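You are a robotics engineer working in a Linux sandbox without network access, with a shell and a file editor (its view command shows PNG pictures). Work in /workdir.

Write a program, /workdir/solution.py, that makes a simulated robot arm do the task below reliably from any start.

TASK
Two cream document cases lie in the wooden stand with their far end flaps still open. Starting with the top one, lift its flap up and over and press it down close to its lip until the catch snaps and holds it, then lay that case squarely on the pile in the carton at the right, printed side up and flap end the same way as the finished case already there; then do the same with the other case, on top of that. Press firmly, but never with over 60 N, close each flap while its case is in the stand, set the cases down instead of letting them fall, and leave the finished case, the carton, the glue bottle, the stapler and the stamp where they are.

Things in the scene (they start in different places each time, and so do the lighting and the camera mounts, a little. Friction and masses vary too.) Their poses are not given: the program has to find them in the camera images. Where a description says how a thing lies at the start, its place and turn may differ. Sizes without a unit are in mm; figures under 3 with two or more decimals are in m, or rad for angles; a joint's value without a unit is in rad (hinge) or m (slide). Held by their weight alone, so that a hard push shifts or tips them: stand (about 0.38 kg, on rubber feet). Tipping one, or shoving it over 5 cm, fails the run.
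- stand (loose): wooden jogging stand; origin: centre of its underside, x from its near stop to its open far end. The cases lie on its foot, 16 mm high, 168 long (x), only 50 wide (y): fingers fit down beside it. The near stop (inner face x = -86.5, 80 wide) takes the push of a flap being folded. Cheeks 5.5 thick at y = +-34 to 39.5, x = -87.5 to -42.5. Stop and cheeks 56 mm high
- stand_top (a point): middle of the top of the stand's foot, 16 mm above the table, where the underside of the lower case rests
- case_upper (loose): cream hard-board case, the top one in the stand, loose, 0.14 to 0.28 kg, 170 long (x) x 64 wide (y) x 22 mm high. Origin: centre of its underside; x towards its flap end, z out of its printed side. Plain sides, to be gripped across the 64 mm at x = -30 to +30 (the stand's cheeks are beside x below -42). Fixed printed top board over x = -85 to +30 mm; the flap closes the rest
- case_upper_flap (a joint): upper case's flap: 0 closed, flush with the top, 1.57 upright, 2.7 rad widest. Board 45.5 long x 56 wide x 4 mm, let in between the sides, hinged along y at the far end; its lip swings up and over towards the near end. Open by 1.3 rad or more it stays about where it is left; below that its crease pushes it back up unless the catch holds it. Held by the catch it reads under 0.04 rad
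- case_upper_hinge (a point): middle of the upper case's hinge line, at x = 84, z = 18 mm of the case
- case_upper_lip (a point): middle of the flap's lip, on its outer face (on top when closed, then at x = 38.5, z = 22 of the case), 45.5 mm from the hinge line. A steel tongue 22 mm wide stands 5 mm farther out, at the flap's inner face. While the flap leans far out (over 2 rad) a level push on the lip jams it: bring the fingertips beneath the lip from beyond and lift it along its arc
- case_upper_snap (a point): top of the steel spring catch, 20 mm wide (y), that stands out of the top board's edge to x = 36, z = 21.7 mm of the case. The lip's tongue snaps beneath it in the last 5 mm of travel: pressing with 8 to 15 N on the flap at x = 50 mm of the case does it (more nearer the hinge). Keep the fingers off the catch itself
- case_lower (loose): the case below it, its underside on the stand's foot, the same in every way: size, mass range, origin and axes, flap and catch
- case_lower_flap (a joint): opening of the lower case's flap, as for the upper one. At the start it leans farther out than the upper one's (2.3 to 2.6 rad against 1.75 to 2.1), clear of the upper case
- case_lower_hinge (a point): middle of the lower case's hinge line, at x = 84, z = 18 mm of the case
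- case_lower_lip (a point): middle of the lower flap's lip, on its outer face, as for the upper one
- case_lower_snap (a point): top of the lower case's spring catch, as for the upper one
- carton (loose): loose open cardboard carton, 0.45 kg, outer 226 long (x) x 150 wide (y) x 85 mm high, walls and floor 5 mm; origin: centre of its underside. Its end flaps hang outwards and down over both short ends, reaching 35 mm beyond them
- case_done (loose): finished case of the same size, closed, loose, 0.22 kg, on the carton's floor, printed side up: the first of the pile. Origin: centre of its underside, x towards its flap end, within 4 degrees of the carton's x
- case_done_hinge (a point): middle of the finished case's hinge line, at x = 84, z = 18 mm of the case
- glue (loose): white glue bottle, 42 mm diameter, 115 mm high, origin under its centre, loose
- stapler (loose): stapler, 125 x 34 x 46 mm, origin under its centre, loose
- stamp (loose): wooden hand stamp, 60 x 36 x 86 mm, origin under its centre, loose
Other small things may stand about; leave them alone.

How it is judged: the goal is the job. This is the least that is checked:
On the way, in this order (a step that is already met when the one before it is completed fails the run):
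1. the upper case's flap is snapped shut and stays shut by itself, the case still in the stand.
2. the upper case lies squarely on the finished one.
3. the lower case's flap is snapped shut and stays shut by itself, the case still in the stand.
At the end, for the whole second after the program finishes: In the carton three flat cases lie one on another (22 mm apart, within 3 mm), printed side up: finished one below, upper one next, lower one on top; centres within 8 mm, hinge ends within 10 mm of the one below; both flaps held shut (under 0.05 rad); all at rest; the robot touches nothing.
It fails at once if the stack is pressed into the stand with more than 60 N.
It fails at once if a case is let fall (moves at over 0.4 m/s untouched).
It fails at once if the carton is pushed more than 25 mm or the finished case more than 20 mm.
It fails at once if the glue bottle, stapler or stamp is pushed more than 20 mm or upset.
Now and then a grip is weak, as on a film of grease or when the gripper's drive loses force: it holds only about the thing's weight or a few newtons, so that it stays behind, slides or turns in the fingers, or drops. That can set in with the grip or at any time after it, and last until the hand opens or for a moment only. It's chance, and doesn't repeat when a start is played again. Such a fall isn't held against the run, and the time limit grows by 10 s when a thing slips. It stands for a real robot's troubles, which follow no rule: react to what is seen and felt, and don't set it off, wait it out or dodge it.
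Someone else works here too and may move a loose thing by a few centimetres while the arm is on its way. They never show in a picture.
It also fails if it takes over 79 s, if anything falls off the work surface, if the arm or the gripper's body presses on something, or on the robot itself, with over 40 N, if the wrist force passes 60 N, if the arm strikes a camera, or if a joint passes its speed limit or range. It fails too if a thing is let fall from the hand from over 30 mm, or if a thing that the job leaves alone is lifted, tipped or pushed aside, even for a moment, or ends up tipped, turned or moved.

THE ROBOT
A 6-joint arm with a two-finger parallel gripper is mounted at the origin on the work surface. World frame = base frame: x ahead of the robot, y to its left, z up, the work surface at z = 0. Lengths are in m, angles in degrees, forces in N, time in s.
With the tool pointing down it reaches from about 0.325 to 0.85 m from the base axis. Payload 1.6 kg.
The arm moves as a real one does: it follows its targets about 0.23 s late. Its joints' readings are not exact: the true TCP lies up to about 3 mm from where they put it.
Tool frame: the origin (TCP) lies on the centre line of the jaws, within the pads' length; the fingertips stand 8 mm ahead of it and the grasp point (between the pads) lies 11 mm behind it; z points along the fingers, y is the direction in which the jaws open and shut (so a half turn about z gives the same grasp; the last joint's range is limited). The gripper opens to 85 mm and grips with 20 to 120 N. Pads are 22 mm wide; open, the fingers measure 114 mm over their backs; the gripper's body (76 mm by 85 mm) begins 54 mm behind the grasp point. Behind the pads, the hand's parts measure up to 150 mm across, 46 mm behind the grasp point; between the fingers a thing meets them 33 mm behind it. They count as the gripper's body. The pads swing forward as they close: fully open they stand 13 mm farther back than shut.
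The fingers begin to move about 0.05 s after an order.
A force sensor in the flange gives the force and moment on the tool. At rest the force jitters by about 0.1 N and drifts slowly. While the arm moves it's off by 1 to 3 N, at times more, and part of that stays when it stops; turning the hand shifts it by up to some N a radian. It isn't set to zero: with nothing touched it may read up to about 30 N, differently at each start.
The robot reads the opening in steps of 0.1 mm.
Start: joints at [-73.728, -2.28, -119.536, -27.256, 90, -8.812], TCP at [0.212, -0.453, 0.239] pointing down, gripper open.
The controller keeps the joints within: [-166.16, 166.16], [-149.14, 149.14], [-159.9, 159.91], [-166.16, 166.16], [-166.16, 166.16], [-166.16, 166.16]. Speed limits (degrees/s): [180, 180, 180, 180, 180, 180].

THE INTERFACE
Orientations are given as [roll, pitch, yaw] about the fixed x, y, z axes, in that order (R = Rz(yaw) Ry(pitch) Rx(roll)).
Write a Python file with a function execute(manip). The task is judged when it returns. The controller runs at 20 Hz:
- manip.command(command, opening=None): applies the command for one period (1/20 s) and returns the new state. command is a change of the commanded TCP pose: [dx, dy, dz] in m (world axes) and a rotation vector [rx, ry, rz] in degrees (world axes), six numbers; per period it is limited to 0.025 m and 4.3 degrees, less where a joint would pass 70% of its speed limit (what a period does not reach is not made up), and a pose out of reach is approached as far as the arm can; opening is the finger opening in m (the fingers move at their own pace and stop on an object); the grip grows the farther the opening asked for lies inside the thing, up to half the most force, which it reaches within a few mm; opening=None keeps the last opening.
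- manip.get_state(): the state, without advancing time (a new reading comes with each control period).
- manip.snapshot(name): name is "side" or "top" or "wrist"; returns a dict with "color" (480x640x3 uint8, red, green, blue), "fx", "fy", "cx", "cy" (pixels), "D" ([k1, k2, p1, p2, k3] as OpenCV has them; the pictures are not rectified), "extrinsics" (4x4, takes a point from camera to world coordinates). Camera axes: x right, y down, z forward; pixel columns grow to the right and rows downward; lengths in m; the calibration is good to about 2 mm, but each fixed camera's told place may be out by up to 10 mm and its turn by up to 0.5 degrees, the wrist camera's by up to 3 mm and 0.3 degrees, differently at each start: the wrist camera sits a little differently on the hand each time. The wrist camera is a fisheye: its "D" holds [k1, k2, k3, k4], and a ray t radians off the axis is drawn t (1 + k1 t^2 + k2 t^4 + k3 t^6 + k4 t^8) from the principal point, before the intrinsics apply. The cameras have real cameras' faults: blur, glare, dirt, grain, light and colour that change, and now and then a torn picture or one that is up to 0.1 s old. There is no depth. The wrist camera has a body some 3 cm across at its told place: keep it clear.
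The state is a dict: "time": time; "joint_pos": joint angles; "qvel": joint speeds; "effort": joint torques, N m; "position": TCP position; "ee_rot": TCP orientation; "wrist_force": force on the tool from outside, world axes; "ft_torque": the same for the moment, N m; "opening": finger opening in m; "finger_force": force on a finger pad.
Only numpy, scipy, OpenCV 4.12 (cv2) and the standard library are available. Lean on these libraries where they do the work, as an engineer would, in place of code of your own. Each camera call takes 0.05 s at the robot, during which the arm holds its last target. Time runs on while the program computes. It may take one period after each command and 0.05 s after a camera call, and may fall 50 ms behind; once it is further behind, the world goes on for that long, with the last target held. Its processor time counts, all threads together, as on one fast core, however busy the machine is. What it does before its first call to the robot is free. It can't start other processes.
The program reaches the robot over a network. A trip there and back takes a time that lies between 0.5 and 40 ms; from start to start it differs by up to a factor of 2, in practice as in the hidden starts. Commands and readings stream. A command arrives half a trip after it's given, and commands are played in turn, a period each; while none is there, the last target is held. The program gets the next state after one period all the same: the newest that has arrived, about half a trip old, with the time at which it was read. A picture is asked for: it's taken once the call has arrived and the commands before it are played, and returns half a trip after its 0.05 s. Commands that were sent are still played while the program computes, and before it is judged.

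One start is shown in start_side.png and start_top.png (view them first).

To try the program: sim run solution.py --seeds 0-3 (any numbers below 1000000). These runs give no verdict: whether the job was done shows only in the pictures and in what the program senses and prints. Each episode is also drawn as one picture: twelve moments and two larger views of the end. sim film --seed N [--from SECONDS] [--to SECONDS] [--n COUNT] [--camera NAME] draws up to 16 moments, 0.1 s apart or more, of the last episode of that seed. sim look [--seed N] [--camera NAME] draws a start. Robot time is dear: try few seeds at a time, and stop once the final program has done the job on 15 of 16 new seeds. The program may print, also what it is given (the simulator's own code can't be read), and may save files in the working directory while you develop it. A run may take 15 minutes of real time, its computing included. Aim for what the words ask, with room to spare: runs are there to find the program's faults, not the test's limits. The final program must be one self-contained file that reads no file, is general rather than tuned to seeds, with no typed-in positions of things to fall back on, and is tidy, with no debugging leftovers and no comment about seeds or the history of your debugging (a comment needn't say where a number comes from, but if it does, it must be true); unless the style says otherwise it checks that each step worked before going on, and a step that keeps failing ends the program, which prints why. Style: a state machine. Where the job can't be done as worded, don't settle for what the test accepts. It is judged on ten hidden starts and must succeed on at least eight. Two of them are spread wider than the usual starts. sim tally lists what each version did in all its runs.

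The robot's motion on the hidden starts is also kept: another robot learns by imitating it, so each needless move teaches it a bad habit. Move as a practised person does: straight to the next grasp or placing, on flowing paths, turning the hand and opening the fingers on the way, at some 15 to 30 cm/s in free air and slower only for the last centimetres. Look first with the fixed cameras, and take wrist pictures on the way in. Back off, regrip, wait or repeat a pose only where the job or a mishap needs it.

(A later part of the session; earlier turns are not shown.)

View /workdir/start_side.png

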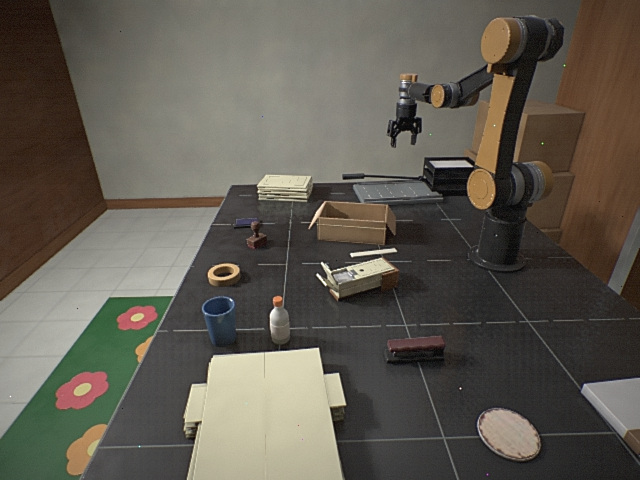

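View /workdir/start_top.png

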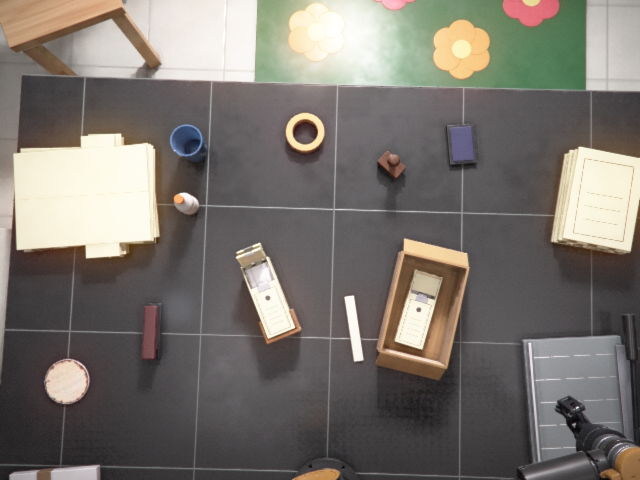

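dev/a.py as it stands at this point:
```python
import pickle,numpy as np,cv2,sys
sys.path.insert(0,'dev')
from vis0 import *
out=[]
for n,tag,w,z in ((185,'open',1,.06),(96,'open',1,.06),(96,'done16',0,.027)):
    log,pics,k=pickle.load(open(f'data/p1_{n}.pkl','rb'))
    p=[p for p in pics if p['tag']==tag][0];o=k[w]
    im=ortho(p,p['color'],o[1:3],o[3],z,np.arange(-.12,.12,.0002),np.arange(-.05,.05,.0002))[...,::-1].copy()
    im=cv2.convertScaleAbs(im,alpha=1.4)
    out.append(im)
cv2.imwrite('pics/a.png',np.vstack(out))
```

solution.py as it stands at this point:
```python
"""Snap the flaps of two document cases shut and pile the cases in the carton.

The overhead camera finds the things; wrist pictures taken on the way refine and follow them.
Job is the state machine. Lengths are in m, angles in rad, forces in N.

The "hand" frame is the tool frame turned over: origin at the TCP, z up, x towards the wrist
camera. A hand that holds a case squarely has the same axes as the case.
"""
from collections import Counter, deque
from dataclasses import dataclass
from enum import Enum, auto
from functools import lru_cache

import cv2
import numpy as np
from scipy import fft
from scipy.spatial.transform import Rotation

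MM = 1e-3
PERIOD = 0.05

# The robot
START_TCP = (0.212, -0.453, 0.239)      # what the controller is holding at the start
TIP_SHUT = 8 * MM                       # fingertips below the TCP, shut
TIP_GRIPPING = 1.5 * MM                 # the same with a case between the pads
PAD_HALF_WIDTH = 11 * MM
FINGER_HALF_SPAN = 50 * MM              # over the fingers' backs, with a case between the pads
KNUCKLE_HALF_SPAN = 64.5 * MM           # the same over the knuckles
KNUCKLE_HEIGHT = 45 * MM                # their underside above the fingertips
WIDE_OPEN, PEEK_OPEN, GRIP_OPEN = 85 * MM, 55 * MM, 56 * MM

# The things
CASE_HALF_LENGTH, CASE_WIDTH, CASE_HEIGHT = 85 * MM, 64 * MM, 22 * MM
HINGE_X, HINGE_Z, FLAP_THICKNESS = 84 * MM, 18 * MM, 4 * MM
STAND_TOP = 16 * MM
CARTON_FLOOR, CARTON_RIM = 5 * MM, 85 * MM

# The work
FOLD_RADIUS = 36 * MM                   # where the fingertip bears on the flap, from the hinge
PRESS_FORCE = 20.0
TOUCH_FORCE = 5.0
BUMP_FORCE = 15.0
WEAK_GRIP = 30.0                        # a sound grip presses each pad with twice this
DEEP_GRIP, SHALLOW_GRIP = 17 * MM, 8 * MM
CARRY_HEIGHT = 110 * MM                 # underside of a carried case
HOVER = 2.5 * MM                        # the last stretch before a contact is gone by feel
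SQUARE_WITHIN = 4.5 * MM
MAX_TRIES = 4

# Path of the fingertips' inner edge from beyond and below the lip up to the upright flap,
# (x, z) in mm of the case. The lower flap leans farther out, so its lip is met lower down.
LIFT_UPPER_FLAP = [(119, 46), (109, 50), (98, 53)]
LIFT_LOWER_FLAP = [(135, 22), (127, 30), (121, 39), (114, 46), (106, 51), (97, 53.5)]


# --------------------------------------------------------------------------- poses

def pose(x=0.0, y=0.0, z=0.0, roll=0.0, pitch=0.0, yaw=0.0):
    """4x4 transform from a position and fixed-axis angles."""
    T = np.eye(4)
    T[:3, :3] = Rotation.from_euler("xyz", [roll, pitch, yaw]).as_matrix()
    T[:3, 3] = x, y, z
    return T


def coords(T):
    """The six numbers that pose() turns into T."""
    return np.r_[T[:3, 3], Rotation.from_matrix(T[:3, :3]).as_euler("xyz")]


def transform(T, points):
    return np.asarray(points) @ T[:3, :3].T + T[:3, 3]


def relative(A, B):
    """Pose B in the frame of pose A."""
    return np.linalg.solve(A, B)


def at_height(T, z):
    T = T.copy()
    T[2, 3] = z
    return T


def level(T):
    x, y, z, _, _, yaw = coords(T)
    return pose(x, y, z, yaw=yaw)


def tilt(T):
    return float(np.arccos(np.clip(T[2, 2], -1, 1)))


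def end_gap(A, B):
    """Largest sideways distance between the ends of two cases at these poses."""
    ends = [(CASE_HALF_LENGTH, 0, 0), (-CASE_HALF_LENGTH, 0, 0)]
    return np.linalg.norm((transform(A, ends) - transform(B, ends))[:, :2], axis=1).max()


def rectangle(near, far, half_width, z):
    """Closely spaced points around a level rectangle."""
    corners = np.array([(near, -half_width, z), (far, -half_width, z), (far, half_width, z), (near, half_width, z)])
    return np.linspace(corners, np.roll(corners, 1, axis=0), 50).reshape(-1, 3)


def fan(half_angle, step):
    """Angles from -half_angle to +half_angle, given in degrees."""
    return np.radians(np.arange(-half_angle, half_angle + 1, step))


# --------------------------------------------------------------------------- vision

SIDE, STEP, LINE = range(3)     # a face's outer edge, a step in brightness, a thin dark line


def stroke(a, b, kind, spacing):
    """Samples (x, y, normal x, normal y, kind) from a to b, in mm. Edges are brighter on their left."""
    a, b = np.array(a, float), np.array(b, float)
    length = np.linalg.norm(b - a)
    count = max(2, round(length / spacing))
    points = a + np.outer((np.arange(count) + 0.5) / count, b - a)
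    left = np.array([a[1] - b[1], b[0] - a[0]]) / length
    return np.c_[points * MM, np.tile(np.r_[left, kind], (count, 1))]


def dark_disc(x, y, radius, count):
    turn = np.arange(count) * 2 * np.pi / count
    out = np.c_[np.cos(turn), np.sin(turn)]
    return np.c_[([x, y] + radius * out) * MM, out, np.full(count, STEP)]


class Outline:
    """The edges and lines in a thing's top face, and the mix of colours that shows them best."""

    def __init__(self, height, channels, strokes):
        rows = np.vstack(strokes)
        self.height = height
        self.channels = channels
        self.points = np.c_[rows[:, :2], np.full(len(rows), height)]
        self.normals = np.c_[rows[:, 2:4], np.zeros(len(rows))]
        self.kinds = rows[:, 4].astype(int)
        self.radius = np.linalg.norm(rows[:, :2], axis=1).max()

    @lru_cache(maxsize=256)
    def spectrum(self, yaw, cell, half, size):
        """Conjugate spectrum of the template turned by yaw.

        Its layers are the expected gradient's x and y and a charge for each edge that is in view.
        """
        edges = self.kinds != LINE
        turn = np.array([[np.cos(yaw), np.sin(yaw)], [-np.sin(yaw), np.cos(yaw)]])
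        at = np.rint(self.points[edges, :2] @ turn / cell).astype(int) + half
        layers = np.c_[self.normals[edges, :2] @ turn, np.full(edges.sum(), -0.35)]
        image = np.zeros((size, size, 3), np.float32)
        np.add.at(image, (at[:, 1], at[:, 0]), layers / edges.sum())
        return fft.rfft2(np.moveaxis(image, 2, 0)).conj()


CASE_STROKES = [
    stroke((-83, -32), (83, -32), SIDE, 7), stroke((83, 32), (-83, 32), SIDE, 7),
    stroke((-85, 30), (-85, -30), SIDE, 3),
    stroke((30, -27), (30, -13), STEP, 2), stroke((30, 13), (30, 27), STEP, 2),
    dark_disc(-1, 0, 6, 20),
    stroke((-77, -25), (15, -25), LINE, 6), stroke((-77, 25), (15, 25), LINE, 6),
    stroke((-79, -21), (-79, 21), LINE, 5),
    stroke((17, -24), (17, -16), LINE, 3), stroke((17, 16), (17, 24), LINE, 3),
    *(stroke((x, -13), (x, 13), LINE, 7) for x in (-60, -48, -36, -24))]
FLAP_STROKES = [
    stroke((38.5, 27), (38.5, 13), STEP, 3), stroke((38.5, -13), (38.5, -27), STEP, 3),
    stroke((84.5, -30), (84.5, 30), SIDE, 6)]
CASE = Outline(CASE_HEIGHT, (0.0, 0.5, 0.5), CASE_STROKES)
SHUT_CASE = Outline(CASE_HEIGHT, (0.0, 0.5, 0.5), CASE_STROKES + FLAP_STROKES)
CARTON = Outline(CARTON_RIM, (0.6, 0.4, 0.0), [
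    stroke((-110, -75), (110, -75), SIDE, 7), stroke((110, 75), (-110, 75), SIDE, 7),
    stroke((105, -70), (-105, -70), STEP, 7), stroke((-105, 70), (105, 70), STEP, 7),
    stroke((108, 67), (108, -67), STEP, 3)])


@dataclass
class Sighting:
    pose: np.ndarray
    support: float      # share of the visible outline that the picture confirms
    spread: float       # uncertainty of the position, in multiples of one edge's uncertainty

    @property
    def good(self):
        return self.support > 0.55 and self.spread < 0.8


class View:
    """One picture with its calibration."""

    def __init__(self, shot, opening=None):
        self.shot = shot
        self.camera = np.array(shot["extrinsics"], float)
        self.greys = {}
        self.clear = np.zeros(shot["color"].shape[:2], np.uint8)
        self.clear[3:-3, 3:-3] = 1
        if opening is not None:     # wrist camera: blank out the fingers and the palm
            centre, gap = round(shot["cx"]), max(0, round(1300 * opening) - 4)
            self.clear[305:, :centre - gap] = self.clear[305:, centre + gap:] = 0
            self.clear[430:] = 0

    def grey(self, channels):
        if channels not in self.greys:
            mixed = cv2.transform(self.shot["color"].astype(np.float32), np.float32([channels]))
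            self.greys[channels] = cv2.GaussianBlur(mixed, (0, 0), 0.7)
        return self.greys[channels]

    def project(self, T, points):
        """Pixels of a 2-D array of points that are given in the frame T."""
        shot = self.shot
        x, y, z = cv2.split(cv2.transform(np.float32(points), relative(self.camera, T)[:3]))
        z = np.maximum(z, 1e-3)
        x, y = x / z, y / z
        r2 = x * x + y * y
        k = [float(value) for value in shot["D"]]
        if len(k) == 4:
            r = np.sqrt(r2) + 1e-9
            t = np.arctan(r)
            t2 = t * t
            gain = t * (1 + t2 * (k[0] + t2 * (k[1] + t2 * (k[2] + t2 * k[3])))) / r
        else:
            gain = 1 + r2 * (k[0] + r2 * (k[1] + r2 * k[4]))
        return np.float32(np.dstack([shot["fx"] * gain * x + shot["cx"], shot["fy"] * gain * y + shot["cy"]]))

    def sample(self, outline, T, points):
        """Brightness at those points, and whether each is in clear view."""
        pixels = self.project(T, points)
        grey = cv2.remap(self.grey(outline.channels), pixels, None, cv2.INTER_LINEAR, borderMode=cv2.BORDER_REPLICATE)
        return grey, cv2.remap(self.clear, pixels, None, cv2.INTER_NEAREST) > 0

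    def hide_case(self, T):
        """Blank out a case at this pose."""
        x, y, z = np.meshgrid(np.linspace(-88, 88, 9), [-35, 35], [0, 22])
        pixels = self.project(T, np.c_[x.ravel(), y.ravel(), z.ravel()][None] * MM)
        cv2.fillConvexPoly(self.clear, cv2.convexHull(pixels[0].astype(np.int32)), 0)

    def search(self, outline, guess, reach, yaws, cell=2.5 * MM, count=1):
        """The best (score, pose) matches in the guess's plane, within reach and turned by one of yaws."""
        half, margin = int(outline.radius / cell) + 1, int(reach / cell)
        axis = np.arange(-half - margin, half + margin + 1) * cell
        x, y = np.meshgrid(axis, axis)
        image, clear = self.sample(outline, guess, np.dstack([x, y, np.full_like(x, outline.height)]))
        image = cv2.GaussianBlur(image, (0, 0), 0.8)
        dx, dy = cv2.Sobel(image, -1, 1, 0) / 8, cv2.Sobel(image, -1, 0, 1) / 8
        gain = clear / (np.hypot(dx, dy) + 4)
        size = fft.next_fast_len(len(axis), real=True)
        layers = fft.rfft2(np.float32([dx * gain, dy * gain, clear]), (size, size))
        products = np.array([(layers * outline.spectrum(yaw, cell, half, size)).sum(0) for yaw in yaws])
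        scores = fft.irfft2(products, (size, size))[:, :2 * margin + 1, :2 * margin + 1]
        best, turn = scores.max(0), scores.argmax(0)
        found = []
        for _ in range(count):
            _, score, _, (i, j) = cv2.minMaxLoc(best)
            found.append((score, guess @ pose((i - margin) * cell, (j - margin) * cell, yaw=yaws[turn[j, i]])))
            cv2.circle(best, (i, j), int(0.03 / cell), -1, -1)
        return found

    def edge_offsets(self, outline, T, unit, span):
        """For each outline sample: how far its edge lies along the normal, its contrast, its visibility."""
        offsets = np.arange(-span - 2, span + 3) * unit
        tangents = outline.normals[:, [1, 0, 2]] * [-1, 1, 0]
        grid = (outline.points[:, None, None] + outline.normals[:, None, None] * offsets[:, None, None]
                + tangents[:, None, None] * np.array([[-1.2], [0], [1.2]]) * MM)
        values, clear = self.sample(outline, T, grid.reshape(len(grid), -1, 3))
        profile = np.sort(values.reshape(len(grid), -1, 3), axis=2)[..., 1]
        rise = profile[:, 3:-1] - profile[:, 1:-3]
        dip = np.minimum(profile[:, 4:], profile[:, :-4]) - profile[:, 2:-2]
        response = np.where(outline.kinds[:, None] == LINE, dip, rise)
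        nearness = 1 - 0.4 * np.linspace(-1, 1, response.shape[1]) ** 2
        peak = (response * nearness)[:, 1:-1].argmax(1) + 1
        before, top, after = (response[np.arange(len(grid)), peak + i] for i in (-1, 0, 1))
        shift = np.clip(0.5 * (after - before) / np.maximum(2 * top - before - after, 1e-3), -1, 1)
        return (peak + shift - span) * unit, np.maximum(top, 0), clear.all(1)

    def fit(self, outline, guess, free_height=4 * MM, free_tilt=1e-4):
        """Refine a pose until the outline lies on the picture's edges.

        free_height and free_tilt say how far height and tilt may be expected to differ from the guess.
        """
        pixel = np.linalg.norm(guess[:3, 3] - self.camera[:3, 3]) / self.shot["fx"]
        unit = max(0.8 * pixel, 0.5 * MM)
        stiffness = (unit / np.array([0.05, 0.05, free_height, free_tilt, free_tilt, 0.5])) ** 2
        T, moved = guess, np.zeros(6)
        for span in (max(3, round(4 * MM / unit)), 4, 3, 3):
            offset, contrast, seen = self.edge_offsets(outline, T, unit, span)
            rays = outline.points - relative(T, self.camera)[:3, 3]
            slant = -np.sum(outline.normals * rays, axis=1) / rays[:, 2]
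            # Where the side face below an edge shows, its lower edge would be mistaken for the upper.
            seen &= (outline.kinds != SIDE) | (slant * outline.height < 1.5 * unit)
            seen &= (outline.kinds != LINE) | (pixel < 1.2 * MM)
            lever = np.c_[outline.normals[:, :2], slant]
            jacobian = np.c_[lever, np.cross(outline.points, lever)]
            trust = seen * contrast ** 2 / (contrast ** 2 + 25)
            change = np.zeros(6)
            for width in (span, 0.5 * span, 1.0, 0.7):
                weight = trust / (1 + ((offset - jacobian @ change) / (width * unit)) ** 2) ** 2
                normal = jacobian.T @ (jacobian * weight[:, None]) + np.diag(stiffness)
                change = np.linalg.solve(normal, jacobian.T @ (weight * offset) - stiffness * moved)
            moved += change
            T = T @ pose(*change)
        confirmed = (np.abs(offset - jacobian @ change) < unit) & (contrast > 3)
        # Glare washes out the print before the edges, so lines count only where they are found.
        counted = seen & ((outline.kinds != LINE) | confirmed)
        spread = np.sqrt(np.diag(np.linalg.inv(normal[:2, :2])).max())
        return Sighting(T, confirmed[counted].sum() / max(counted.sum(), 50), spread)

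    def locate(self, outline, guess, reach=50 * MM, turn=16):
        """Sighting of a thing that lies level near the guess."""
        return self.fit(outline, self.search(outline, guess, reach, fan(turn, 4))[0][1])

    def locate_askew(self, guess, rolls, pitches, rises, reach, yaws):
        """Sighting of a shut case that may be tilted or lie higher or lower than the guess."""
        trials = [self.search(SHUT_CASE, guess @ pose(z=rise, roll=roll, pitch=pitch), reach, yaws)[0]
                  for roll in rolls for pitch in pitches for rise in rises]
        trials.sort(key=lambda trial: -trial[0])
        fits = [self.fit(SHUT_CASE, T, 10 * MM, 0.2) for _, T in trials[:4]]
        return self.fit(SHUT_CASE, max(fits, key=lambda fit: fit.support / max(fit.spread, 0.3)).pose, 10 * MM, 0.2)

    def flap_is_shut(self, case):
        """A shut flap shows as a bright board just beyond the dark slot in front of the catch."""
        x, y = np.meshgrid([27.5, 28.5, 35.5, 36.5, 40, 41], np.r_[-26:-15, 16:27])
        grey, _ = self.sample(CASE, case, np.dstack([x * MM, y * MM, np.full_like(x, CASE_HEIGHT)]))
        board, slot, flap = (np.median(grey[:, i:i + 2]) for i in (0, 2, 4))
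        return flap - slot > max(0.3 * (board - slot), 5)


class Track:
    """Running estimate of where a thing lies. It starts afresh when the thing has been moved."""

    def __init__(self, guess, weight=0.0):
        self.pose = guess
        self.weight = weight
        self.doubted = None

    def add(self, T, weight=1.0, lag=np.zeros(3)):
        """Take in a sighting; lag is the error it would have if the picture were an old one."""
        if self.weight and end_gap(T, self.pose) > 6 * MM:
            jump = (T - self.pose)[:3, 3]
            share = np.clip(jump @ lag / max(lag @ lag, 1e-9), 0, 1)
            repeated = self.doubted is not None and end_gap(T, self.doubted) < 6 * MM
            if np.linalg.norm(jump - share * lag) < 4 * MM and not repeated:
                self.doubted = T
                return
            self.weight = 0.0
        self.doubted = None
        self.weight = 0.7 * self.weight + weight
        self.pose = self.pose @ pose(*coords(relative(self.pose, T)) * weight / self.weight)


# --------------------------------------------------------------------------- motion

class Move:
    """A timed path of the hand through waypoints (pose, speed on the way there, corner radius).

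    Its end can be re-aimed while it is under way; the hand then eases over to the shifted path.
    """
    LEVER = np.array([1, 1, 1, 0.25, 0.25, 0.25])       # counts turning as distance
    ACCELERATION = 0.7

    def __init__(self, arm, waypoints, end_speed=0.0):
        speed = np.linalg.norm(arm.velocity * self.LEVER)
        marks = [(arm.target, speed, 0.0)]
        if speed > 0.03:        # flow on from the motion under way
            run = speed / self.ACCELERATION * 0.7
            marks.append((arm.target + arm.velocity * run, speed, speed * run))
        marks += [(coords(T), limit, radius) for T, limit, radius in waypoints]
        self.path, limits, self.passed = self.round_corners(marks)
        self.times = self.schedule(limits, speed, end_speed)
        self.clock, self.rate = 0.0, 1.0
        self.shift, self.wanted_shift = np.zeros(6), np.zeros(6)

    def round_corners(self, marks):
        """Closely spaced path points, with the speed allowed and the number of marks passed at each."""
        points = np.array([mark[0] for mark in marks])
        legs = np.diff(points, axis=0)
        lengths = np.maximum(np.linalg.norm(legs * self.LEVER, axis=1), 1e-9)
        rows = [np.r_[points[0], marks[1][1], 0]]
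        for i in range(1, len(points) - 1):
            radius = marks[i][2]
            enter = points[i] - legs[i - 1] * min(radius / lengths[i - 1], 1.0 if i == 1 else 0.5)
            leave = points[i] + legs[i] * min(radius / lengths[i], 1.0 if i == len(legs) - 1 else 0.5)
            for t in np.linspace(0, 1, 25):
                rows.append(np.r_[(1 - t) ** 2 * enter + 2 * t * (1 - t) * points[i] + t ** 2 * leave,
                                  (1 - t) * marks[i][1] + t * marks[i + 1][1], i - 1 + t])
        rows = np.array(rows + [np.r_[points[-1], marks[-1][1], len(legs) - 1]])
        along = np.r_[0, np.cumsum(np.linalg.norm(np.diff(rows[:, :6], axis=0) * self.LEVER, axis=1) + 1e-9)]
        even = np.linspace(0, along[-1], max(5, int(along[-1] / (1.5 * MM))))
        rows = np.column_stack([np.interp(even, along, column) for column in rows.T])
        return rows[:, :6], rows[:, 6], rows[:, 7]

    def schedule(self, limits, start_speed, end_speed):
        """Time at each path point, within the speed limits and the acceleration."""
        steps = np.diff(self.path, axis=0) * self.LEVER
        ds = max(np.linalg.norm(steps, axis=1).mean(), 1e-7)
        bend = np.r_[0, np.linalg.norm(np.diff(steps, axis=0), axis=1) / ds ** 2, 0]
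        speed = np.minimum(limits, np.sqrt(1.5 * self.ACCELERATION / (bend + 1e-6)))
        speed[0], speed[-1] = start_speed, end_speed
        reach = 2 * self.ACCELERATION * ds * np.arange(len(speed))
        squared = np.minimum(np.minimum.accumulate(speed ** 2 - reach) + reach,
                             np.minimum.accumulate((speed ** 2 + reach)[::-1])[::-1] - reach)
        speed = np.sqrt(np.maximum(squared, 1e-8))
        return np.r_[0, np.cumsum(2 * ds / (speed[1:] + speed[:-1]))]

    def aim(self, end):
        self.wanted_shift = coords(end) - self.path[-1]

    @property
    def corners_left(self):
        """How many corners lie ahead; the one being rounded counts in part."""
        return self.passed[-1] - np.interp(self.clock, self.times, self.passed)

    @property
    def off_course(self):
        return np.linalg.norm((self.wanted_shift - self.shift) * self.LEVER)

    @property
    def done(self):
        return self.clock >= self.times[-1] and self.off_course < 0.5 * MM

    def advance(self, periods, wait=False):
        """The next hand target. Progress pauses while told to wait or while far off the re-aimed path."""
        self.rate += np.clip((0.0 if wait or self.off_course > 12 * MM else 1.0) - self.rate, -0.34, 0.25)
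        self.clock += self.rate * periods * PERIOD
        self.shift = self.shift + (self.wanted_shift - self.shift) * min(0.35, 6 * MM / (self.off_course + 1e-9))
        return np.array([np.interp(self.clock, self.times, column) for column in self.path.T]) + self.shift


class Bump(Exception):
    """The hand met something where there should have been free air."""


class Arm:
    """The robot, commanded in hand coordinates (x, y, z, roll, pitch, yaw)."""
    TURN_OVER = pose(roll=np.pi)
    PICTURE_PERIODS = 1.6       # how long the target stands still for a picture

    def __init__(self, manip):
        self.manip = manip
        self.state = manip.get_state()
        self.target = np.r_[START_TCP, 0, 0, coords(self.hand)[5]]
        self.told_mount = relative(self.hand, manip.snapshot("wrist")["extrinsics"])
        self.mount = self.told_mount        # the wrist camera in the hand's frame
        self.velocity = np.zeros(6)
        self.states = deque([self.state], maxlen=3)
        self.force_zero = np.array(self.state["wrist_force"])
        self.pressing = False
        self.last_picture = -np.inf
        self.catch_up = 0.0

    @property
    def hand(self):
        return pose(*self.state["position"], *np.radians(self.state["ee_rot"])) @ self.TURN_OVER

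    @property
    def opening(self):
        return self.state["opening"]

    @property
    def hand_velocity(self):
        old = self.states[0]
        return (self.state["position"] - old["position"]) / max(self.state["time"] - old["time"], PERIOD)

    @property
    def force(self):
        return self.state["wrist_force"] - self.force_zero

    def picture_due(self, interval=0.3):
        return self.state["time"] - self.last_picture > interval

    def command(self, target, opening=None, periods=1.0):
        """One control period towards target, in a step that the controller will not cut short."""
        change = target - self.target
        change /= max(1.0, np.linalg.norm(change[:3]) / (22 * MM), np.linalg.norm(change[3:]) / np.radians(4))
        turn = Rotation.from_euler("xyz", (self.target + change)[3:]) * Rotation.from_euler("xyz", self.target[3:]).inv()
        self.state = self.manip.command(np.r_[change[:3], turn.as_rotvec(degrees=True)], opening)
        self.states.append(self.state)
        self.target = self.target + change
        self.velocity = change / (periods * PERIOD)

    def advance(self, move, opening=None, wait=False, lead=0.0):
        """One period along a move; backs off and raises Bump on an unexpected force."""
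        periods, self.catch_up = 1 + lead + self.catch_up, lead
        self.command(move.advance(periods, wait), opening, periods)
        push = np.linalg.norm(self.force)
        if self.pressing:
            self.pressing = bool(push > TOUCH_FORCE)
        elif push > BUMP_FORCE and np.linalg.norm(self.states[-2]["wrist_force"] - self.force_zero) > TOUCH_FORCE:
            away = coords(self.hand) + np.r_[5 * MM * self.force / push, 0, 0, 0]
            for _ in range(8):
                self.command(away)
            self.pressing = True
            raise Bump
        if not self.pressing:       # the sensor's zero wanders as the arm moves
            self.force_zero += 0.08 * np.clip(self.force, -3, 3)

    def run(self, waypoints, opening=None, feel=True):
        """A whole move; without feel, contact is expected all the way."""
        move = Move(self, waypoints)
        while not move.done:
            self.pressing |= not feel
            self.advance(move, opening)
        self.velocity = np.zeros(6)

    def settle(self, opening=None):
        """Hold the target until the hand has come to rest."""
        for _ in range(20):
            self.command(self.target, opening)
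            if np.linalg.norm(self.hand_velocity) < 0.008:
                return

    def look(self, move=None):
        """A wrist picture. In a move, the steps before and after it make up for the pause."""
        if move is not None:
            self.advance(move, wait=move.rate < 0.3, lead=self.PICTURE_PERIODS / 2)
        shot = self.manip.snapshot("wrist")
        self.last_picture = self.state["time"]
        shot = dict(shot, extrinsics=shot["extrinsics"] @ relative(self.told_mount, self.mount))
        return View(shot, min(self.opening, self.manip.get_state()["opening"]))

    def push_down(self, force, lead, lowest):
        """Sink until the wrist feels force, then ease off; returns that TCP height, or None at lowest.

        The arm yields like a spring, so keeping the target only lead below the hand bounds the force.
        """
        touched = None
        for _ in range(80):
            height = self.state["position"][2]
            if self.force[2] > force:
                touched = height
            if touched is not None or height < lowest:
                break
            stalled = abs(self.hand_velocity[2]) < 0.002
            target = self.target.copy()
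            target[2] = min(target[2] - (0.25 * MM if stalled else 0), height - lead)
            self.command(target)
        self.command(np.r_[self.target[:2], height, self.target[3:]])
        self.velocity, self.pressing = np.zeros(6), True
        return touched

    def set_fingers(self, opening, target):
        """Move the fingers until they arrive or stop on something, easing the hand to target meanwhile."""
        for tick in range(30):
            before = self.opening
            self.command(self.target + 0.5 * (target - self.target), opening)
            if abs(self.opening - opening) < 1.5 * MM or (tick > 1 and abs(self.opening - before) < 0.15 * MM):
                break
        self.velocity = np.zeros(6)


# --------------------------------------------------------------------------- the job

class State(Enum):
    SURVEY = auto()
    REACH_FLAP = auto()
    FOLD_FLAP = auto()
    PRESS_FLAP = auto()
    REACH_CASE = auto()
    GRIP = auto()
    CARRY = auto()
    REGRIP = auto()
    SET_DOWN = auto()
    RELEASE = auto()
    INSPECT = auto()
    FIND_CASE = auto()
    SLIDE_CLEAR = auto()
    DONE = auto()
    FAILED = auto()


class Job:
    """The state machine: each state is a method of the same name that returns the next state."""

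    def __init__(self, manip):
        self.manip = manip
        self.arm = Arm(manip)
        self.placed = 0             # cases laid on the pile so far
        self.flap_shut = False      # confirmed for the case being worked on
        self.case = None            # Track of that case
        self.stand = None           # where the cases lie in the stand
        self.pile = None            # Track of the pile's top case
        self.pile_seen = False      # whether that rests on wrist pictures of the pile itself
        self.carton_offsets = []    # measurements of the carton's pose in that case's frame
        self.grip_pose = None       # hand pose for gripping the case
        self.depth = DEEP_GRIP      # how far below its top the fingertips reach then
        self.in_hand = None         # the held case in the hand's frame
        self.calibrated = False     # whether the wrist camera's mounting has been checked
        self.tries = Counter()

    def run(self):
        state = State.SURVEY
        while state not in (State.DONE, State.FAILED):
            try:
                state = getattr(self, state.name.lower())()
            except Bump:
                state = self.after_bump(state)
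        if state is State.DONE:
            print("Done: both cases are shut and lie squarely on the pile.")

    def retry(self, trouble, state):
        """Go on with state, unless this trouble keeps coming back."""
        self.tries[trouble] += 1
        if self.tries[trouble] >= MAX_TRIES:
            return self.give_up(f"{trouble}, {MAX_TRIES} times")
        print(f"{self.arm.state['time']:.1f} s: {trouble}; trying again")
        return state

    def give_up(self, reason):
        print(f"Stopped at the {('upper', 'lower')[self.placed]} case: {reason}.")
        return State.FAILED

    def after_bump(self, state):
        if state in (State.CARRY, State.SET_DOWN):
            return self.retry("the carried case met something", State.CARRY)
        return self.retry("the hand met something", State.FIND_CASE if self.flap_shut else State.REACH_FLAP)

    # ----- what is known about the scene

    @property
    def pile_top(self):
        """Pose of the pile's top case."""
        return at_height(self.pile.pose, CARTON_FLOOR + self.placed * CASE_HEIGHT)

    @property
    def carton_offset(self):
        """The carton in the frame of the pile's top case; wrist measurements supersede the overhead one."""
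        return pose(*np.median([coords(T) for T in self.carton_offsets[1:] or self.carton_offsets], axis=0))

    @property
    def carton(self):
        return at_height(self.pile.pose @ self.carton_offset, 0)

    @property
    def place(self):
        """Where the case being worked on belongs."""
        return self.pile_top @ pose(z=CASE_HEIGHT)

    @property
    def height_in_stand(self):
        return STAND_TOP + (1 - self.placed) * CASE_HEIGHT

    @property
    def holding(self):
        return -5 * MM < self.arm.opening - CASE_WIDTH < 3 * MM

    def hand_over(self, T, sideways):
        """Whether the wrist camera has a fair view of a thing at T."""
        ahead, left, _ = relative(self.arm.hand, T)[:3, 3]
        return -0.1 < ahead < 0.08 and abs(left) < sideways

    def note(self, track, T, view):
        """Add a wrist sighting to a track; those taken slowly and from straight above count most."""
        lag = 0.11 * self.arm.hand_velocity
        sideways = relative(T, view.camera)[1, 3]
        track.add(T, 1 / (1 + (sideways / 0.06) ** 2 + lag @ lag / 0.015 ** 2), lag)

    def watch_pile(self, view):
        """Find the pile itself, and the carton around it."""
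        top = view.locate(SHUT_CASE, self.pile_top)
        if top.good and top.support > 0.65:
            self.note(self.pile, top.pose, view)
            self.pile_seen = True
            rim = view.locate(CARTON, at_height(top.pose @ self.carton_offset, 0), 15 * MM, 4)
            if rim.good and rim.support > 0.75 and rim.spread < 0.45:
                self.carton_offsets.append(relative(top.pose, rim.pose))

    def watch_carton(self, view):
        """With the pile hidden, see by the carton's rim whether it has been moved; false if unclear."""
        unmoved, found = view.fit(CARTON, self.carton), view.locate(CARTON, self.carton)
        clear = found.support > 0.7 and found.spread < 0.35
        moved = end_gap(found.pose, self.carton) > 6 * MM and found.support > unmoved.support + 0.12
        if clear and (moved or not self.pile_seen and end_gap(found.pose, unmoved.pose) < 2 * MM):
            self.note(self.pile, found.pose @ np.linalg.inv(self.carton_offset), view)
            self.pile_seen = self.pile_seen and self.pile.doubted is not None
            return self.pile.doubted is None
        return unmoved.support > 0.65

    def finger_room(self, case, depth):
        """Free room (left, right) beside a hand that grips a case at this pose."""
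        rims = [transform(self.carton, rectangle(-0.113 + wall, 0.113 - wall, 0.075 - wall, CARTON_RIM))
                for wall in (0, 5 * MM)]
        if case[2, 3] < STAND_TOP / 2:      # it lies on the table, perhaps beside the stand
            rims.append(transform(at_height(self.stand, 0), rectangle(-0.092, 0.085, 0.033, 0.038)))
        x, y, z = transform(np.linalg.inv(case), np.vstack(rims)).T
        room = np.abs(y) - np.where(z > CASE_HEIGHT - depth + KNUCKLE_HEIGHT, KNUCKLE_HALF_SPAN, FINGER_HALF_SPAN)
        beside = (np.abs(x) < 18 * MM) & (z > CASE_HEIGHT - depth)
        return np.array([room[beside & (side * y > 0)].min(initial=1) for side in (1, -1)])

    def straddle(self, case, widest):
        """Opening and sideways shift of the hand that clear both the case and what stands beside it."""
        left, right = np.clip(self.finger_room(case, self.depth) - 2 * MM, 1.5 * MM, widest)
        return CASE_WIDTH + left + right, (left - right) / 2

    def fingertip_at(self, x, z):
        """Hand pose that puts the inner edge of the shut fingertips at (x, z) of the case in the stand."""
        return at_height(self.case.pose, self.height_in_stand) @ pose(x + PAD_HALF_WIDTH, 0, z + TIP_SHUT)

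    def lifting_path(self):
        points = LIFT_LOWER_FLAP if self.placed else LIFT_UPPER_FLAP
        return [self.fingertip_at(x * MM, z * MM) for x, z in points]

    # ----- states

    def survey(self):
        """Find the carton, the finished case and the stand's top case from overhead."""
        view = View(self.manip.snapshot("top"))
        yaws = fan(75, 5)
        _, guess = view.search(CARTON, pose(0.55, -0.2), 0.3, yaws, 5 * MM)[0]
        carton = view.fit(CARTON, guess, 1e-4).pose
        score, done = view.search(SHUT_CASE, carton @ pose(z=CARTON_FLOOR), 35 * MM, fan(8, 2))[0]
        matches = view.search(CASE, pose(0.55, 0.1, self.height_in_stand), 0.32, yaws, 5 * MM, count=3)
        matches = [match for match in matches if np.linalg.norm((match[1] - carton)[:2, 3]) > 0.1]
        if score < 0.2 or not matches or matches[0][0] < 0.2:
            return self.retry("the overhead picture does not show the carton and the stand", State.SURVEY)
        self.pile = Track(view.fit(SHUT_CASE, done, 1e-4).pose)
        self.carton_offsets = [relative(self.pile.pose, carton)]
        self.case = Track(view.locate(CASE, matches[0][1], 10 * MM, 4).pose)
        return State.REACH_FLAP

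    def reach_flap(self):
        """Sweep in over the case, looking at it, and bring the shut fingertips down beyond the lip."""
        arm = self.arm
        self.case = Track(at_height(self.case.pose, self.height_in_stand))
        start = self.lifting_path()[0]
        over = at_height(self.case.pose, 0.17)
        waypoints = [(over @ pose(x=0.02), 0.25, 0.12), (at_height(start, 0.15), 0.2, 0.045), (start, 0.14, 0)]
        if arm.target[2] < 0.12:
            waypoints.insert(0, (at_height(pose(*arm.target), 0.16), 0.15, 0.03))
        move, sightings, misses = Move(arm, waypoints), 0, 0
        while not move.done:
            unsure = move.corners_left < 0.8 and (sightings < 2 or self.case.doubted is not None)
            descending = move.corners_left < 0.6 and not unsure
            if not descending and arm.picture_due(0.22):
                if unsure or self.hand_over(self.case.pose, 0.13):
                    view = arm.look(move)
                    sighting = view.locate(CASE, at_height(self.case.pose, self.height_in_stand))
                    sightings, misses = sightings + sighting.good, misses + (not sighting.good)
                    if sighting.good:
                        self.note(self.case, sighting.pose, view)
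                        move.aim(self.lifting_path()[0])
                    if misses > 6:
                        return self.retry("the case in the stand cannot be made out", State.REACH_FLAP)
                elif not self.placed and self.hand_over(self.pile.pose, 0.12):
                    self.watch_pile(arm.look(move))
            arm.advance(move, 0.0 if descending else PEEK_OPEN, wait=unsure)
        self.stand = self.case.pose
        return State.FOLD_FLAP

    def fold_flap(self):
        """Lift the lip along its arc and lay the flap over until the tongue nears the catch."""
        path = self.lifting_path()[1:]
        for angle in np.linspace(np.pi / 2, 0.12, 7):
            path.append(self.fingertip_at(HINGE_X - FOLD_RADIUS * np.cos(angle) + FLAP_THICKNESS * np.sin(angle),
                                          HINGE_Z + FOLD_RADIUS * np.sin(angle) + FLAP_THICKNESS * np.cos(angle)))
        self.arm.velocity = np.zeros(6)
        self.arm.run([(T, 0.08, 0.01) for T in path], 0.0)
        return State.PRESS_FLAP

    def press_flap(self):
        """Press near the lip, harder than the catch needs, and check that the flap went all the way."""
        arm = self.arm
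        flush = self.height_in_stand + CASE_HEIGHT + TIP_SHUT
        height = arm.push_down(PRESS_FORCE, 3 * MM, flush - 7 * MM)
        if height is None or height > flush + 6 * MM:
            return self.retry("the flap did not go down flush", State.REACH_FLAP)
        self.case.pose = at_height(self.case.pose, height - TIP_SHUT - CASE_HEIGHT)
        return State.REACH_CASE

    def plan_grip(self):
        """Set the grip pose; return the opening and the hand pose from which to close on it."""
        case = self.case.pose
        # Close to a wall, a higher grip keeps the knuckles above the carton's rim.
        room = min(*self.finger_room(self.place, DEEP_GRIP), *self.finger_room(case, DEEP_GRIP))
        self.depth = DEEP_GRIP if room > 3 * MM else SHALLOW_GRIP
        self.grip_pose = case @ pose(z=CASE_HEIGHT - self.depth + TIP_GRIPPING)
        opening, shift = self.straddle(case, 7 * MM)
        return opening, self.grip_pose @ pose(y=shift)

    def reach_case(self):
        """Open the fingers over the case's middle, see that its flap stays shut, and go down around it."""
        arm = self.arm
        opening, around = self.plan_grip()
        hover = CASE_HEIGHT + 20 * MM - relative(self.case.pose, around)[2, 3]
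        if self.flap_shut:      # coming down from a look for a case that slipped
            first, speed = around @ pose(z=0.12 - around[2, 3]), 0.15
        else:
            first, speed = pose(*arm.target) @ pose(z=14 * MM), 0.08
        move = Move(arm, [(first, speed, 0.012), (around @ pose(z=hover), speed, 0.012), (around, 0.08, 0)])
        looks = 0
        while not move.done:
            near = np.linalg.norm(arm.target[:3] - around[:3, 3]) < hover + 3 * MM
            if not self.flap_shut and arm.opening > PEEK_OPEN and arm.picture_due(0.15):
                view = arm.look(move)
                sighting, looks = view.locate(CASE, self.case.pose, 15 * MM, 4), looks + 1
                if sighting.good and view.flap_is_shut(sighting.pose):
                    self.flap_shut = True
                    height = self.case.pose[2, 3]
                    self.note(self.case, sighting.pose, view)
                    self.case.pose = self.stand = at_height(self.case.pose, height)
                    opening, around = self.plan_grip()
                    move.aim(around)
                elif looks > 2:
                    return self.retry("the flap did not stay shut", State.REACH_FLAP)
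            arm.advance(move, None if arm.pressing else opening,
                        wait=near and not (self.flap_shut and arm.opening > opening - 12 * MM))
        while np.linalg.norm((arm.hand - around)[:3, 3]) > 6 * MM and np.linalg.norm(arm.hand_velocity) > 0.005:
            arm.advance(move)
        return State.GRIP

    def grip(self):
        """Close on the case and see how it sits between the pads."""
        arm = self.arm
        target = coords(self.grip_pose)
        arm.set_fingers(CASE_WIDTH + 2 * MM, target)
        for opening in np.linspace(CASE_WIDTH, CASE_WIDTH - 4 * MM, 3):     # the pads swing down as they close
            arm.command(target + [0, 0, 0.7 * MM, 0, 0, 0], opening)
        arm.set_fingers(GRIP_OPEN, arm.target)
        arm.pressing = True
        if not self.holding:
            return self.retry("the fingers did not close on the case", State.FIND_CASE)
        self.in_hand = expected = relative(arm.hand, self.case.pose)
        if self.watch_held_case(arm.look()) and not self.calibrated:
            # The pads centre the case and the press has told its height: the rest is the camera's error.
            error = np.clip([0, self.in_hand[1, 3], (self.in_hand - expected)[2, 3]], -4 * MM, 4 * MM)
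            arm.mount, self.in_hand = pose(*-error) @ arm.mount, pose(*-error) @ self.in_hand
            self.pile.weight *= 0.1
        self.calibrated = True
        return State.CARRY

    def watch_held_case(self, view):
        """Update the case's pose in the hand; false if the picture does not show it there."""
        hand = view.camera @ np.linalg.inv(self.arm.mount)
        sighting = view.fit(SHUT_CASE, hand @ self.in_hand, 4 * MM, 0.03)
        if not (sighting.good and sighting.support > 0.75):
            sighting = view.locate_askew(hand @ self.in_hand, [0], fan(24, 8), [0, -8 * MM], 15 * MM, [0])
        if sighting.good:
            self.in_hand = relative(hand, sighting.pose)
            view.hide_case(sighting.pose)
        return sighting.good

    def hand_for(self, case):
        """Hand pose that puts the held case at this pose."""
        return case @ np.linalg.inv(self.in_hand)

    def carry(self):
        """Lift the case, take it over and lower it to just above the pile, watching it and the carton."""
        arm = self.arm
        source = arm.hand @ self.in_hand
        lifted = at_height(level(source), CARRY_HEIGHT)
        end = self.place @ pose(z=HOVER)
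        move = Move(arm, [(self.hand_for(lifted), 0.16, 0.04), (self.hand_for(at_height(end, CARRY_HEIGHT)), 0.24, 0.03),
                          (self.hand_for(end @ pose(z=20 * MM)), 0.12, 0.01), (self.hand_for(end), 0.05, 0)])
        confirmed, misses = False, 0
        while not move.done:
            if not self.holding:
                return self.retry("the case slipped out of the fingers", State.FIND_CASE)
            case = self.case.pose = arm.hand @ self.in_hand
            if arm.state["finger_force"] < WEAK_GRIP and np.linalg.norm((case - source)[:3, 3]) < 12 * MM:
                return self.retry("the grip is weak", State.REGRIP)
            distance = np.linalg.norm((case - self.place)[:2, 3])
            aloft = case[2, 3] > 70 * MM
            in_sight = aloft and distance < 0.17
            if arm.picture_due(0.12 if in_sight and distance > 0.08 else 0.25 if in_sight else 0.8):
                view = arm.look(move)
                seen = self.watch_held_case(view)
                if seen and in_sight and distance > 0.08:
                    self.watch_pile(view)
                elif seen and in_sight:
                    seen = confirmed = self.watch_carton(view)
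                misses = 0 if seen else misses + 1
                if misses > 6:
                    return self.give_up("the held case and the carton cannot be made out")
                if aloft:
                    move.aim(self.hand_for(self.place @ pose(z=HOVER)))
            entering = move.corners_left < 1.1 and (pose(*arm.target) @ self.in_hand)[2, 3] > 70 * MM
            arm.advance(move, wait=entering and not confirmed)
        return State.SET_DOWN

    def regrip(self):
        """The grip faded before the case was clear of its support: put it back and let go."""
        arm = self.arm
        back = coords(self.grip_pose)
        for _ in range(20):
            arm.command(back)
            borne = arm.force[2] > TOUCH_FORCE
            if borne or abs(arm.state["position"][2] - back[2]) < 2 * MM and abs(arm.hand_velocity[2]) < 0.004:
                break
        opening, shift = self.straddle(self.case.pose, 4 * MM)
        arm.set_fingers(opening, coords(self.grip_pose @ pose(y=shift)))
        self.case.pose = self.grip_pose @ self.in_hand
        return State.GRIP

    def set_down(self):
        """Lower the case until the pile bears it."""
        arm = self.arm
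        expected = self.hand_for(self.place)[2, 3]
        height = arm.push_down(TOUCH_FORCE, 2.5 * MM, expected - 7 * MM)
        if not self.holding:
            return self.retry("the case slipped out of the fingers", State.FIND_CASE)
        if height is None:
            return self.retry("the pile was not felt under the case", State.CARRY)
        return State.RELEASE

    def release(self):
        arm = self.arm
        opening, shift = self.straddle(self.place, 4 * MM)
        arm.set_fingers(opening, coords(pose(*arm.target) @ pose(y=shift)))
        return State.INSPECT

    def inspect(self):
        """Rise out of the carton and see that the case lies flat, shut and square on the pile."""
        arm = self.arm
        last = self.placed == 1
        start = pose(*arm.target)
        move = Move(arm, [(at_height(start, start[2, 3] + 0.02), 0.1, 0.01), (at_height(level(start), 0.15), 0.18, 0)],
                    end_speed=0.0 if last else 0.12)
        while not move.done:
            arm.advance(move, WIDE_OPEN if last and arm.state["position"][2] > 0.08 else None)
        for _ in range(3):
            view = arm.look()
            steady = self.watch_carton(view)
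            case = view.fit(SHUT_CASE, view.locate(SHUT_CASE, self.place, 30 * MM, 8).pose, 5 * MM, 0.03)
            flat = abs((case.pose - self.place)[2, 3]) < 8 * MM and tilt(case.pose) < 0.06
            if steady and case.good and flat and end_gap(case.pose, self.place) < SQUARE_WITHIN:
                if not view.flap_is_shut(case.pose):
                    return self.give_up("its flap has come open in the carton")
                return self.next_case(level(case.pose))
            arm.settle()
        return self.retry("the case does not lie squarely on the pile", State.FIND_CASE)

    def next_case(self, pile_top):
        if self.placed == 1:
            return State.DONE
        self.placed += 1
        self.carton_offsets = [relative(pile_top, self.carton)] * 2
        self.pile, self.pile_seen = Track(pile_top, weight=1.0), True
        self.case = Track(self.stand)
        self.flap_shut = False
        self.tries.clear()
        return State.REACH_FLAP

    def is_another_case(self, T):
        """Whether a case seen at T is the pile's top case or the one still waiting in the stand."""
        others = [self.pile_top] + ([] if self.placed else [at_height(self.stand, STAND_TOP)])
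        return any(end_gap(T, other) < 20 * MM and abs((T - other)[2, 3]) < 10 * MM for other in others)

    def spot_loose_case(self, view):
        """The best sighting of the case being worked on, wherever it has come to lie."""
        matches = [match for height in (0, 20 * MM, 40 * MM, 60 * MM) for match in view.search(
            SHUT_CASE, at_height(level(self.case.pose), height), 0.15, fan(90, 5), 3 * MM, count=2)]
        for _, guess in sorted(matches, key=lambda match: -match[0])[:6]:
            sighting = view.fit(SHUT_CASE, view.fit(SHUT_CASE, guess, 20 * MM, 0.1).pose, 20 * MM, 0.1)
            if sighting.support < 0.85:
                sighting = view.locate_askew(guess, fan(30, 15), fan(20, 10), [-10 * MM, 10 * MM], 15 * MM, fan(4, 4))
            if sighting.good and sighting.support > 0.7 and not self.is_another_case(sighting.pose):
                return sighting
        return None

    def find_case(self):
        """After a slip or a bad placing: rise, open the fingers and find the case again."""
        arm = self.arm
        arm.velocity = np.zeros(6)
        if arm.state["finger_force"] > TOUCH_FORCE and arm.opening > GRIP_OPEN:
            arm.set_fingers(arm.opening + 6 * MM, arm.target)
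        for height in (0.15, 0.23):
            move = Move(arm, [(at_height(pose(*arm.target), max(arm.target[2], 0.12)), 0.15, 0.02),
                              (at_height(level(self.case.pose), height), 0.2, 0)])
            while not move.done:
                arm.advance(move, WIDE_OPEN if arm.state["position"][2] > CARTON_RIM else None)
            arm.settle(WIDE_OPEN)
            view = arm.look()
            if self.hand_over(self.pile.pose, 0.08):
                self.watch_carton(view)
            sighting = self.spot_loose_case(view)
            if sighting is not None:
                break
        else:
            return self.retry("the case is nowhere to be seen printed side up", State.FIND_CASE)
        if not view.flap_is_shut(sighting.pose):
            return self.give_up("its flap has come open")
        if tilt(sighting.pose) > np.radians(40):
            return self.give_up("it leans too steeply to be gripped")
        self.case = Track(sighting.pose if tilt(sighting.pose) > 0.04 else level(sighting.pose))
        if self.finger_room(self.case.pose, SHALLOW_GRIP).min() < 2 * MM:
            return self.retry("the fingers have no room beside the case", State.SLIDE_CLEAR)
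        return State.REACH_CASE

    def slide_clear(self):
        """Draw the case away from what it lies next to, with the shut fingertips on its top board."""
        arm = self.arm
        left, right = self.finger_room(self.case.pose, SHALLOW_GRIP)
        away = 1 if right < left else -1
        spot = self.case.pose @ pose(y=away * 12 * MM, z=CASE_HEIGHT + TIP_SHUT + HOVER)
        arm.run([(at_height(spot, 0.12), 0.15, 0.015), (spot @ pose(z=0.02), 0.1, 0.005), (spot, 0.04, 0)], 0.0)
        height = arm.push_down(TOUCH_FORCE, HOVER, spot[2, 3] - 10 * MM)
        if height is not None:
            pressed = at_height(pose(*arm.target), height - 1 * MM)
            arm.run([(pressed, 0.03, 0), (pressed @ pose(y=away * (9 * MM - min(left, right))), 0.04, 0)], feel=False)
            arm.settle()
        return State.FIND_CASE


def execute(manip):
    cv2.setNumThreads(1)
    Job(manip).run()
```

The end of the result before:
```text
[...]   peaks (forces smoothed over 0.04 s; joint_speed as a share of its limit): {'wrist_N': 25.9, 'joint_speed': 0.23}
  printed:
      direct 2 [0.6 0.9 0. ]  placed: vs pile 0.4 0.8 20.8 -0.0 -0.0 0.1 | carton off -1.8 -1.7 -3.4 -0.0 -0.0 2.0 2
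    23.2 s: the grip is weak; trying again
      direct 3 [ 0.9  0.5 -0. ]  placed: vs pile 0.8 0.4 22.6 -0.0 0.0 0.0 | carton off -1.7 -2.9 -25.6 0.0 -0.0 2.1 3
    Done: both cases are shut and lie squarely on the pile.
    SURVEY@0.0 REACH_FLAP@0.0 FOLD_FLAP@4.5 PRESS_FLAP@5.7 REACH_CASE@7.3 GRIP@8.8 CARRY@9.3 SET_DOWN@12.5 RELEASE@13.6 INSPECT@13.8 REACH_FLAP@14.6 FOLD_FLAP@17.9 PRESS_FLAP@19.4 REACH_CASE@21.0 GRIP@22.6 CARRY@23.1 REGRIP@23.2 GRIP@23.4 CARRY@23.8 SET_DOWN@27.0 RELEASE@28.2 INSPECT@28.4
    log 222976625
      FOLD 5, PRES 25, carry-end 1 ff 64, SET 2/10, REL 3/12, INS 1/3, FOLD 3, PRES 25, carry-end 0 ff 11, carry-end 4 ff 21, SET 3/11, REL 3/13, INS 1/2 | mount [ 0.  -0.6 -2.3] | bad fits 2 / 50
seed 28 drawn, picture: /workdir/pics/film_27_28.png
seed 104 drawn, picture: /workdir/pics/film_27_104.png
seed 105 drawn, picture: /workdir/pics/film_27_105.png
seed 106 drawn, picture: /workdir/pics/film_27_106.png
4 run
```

```bash
cd /workdir; cat > dev/t7.py <<'E'
import sys,pickle,glob;sys.path.insert(0,'.')
from solution import *
np.set_printoptions(precision=2,suppress=True,linewidth=200)
R={}
for fn in sorted(glob.glob('data/r_*.pkl'))[1:]:
    L=pickle.load(open(fn,'rb'))
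    for i,nm,T,su,sp in L['ev']:
        p=L['pics'][i]
        if nm=='carton' or su<.6 or sp>.5 or p['st'] not in('REACH_FLAP','REACH_CASE','INSPECT') or (p['st']=='REACH_FLAP' and nm!='case'):continue
        v=View(p);x,y=np.meshgrid([27.5,28.5,35.5,36.5,40,41],np.r_[-26:-15,16:27])
        g,_=v.sample(CASE,T,np.dstack([x*MM,y*MM,np.full_like(x,.022)]));b,s,f=(np.median(g[:,k:k+2]) for k in(0,2,4))
        R.setdefault(p['st'],[]).append(((f-s)/max(b-s,1),f-s,su,sp))
for k,v in R.items(): print(k,len(v),'\n',np.percentile(v,[0,2,50,98,100],axis=0).T)
L=pickle.load(open('data/r_222976484.pkl','rb'));S=L['steps']
t=np.array([s[3]['time'] for s in S]);P=np.array([s[3]['position'] for s in S]);v=np.linalg.norm(np.diff(P,axis=0),axis=1)/np.maximum(np.diff(t),1e-3)
im=np.full((420,1800,3),255,np.uint8)
cv2.polylines(im,[np.int32(np.c_[t[1:]*58,400-v*1200])],False,(200,0,0),1);cv2.polylines(im,[np.int32(np.c_[t*58,400-P[:,2]*1200])],False,(0,150,0),1)
for i in range(1,len(S)):
    if S[i][0]!=S[i-1][0]: cv2.line(im,(int(t[i]*58),0),(int(t[i]*58),400),(200,200,200));cv2.putText(im,S[i][0][:8],(int(t[i]*58),12+12*(i%4)),0,.4,(0,0,0))
for y in(0,.1,.2,.3):cv2.line(im,(0,int(400-y*1200)),(1800,int(400-y*1200)),(220,220,220))
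cv2.imwrite('pics/a.png',im)
E
python3 dev/t7.py
```

View /workdir/pics/a.png

```text
REACH_FLAP 138 
 [[ -0.85  -0.55   0.5    0.94   1.06]
 [-13.78  -9.91   4.86  27.68  31.8 ]
 [  0.68   0.75   0.87   0.93   0.95]
 [  0.15   0.15   0.2    0.42   0.45]]
REACH_CASE 42 
 [[  0.57   0.88   1.     1.1    1.1 ]
 [ 40.52  50.9   97.07 131.53 136.02]
 [  0.79   0.84   0.91   0.99   0.99]
 [  0.19   0.19   0.23   0.29   0.33]]
INSPECT 88 
 [[  0.88   0.9    1.02   1.2    1.27]
 [ 33.73  38.22  97.03 119.16 123.4 ]
 [  0.79   0.83   0.92   0.96   0.97]
 [  0.12   0.12   0.13   0.16   0.17]]
```

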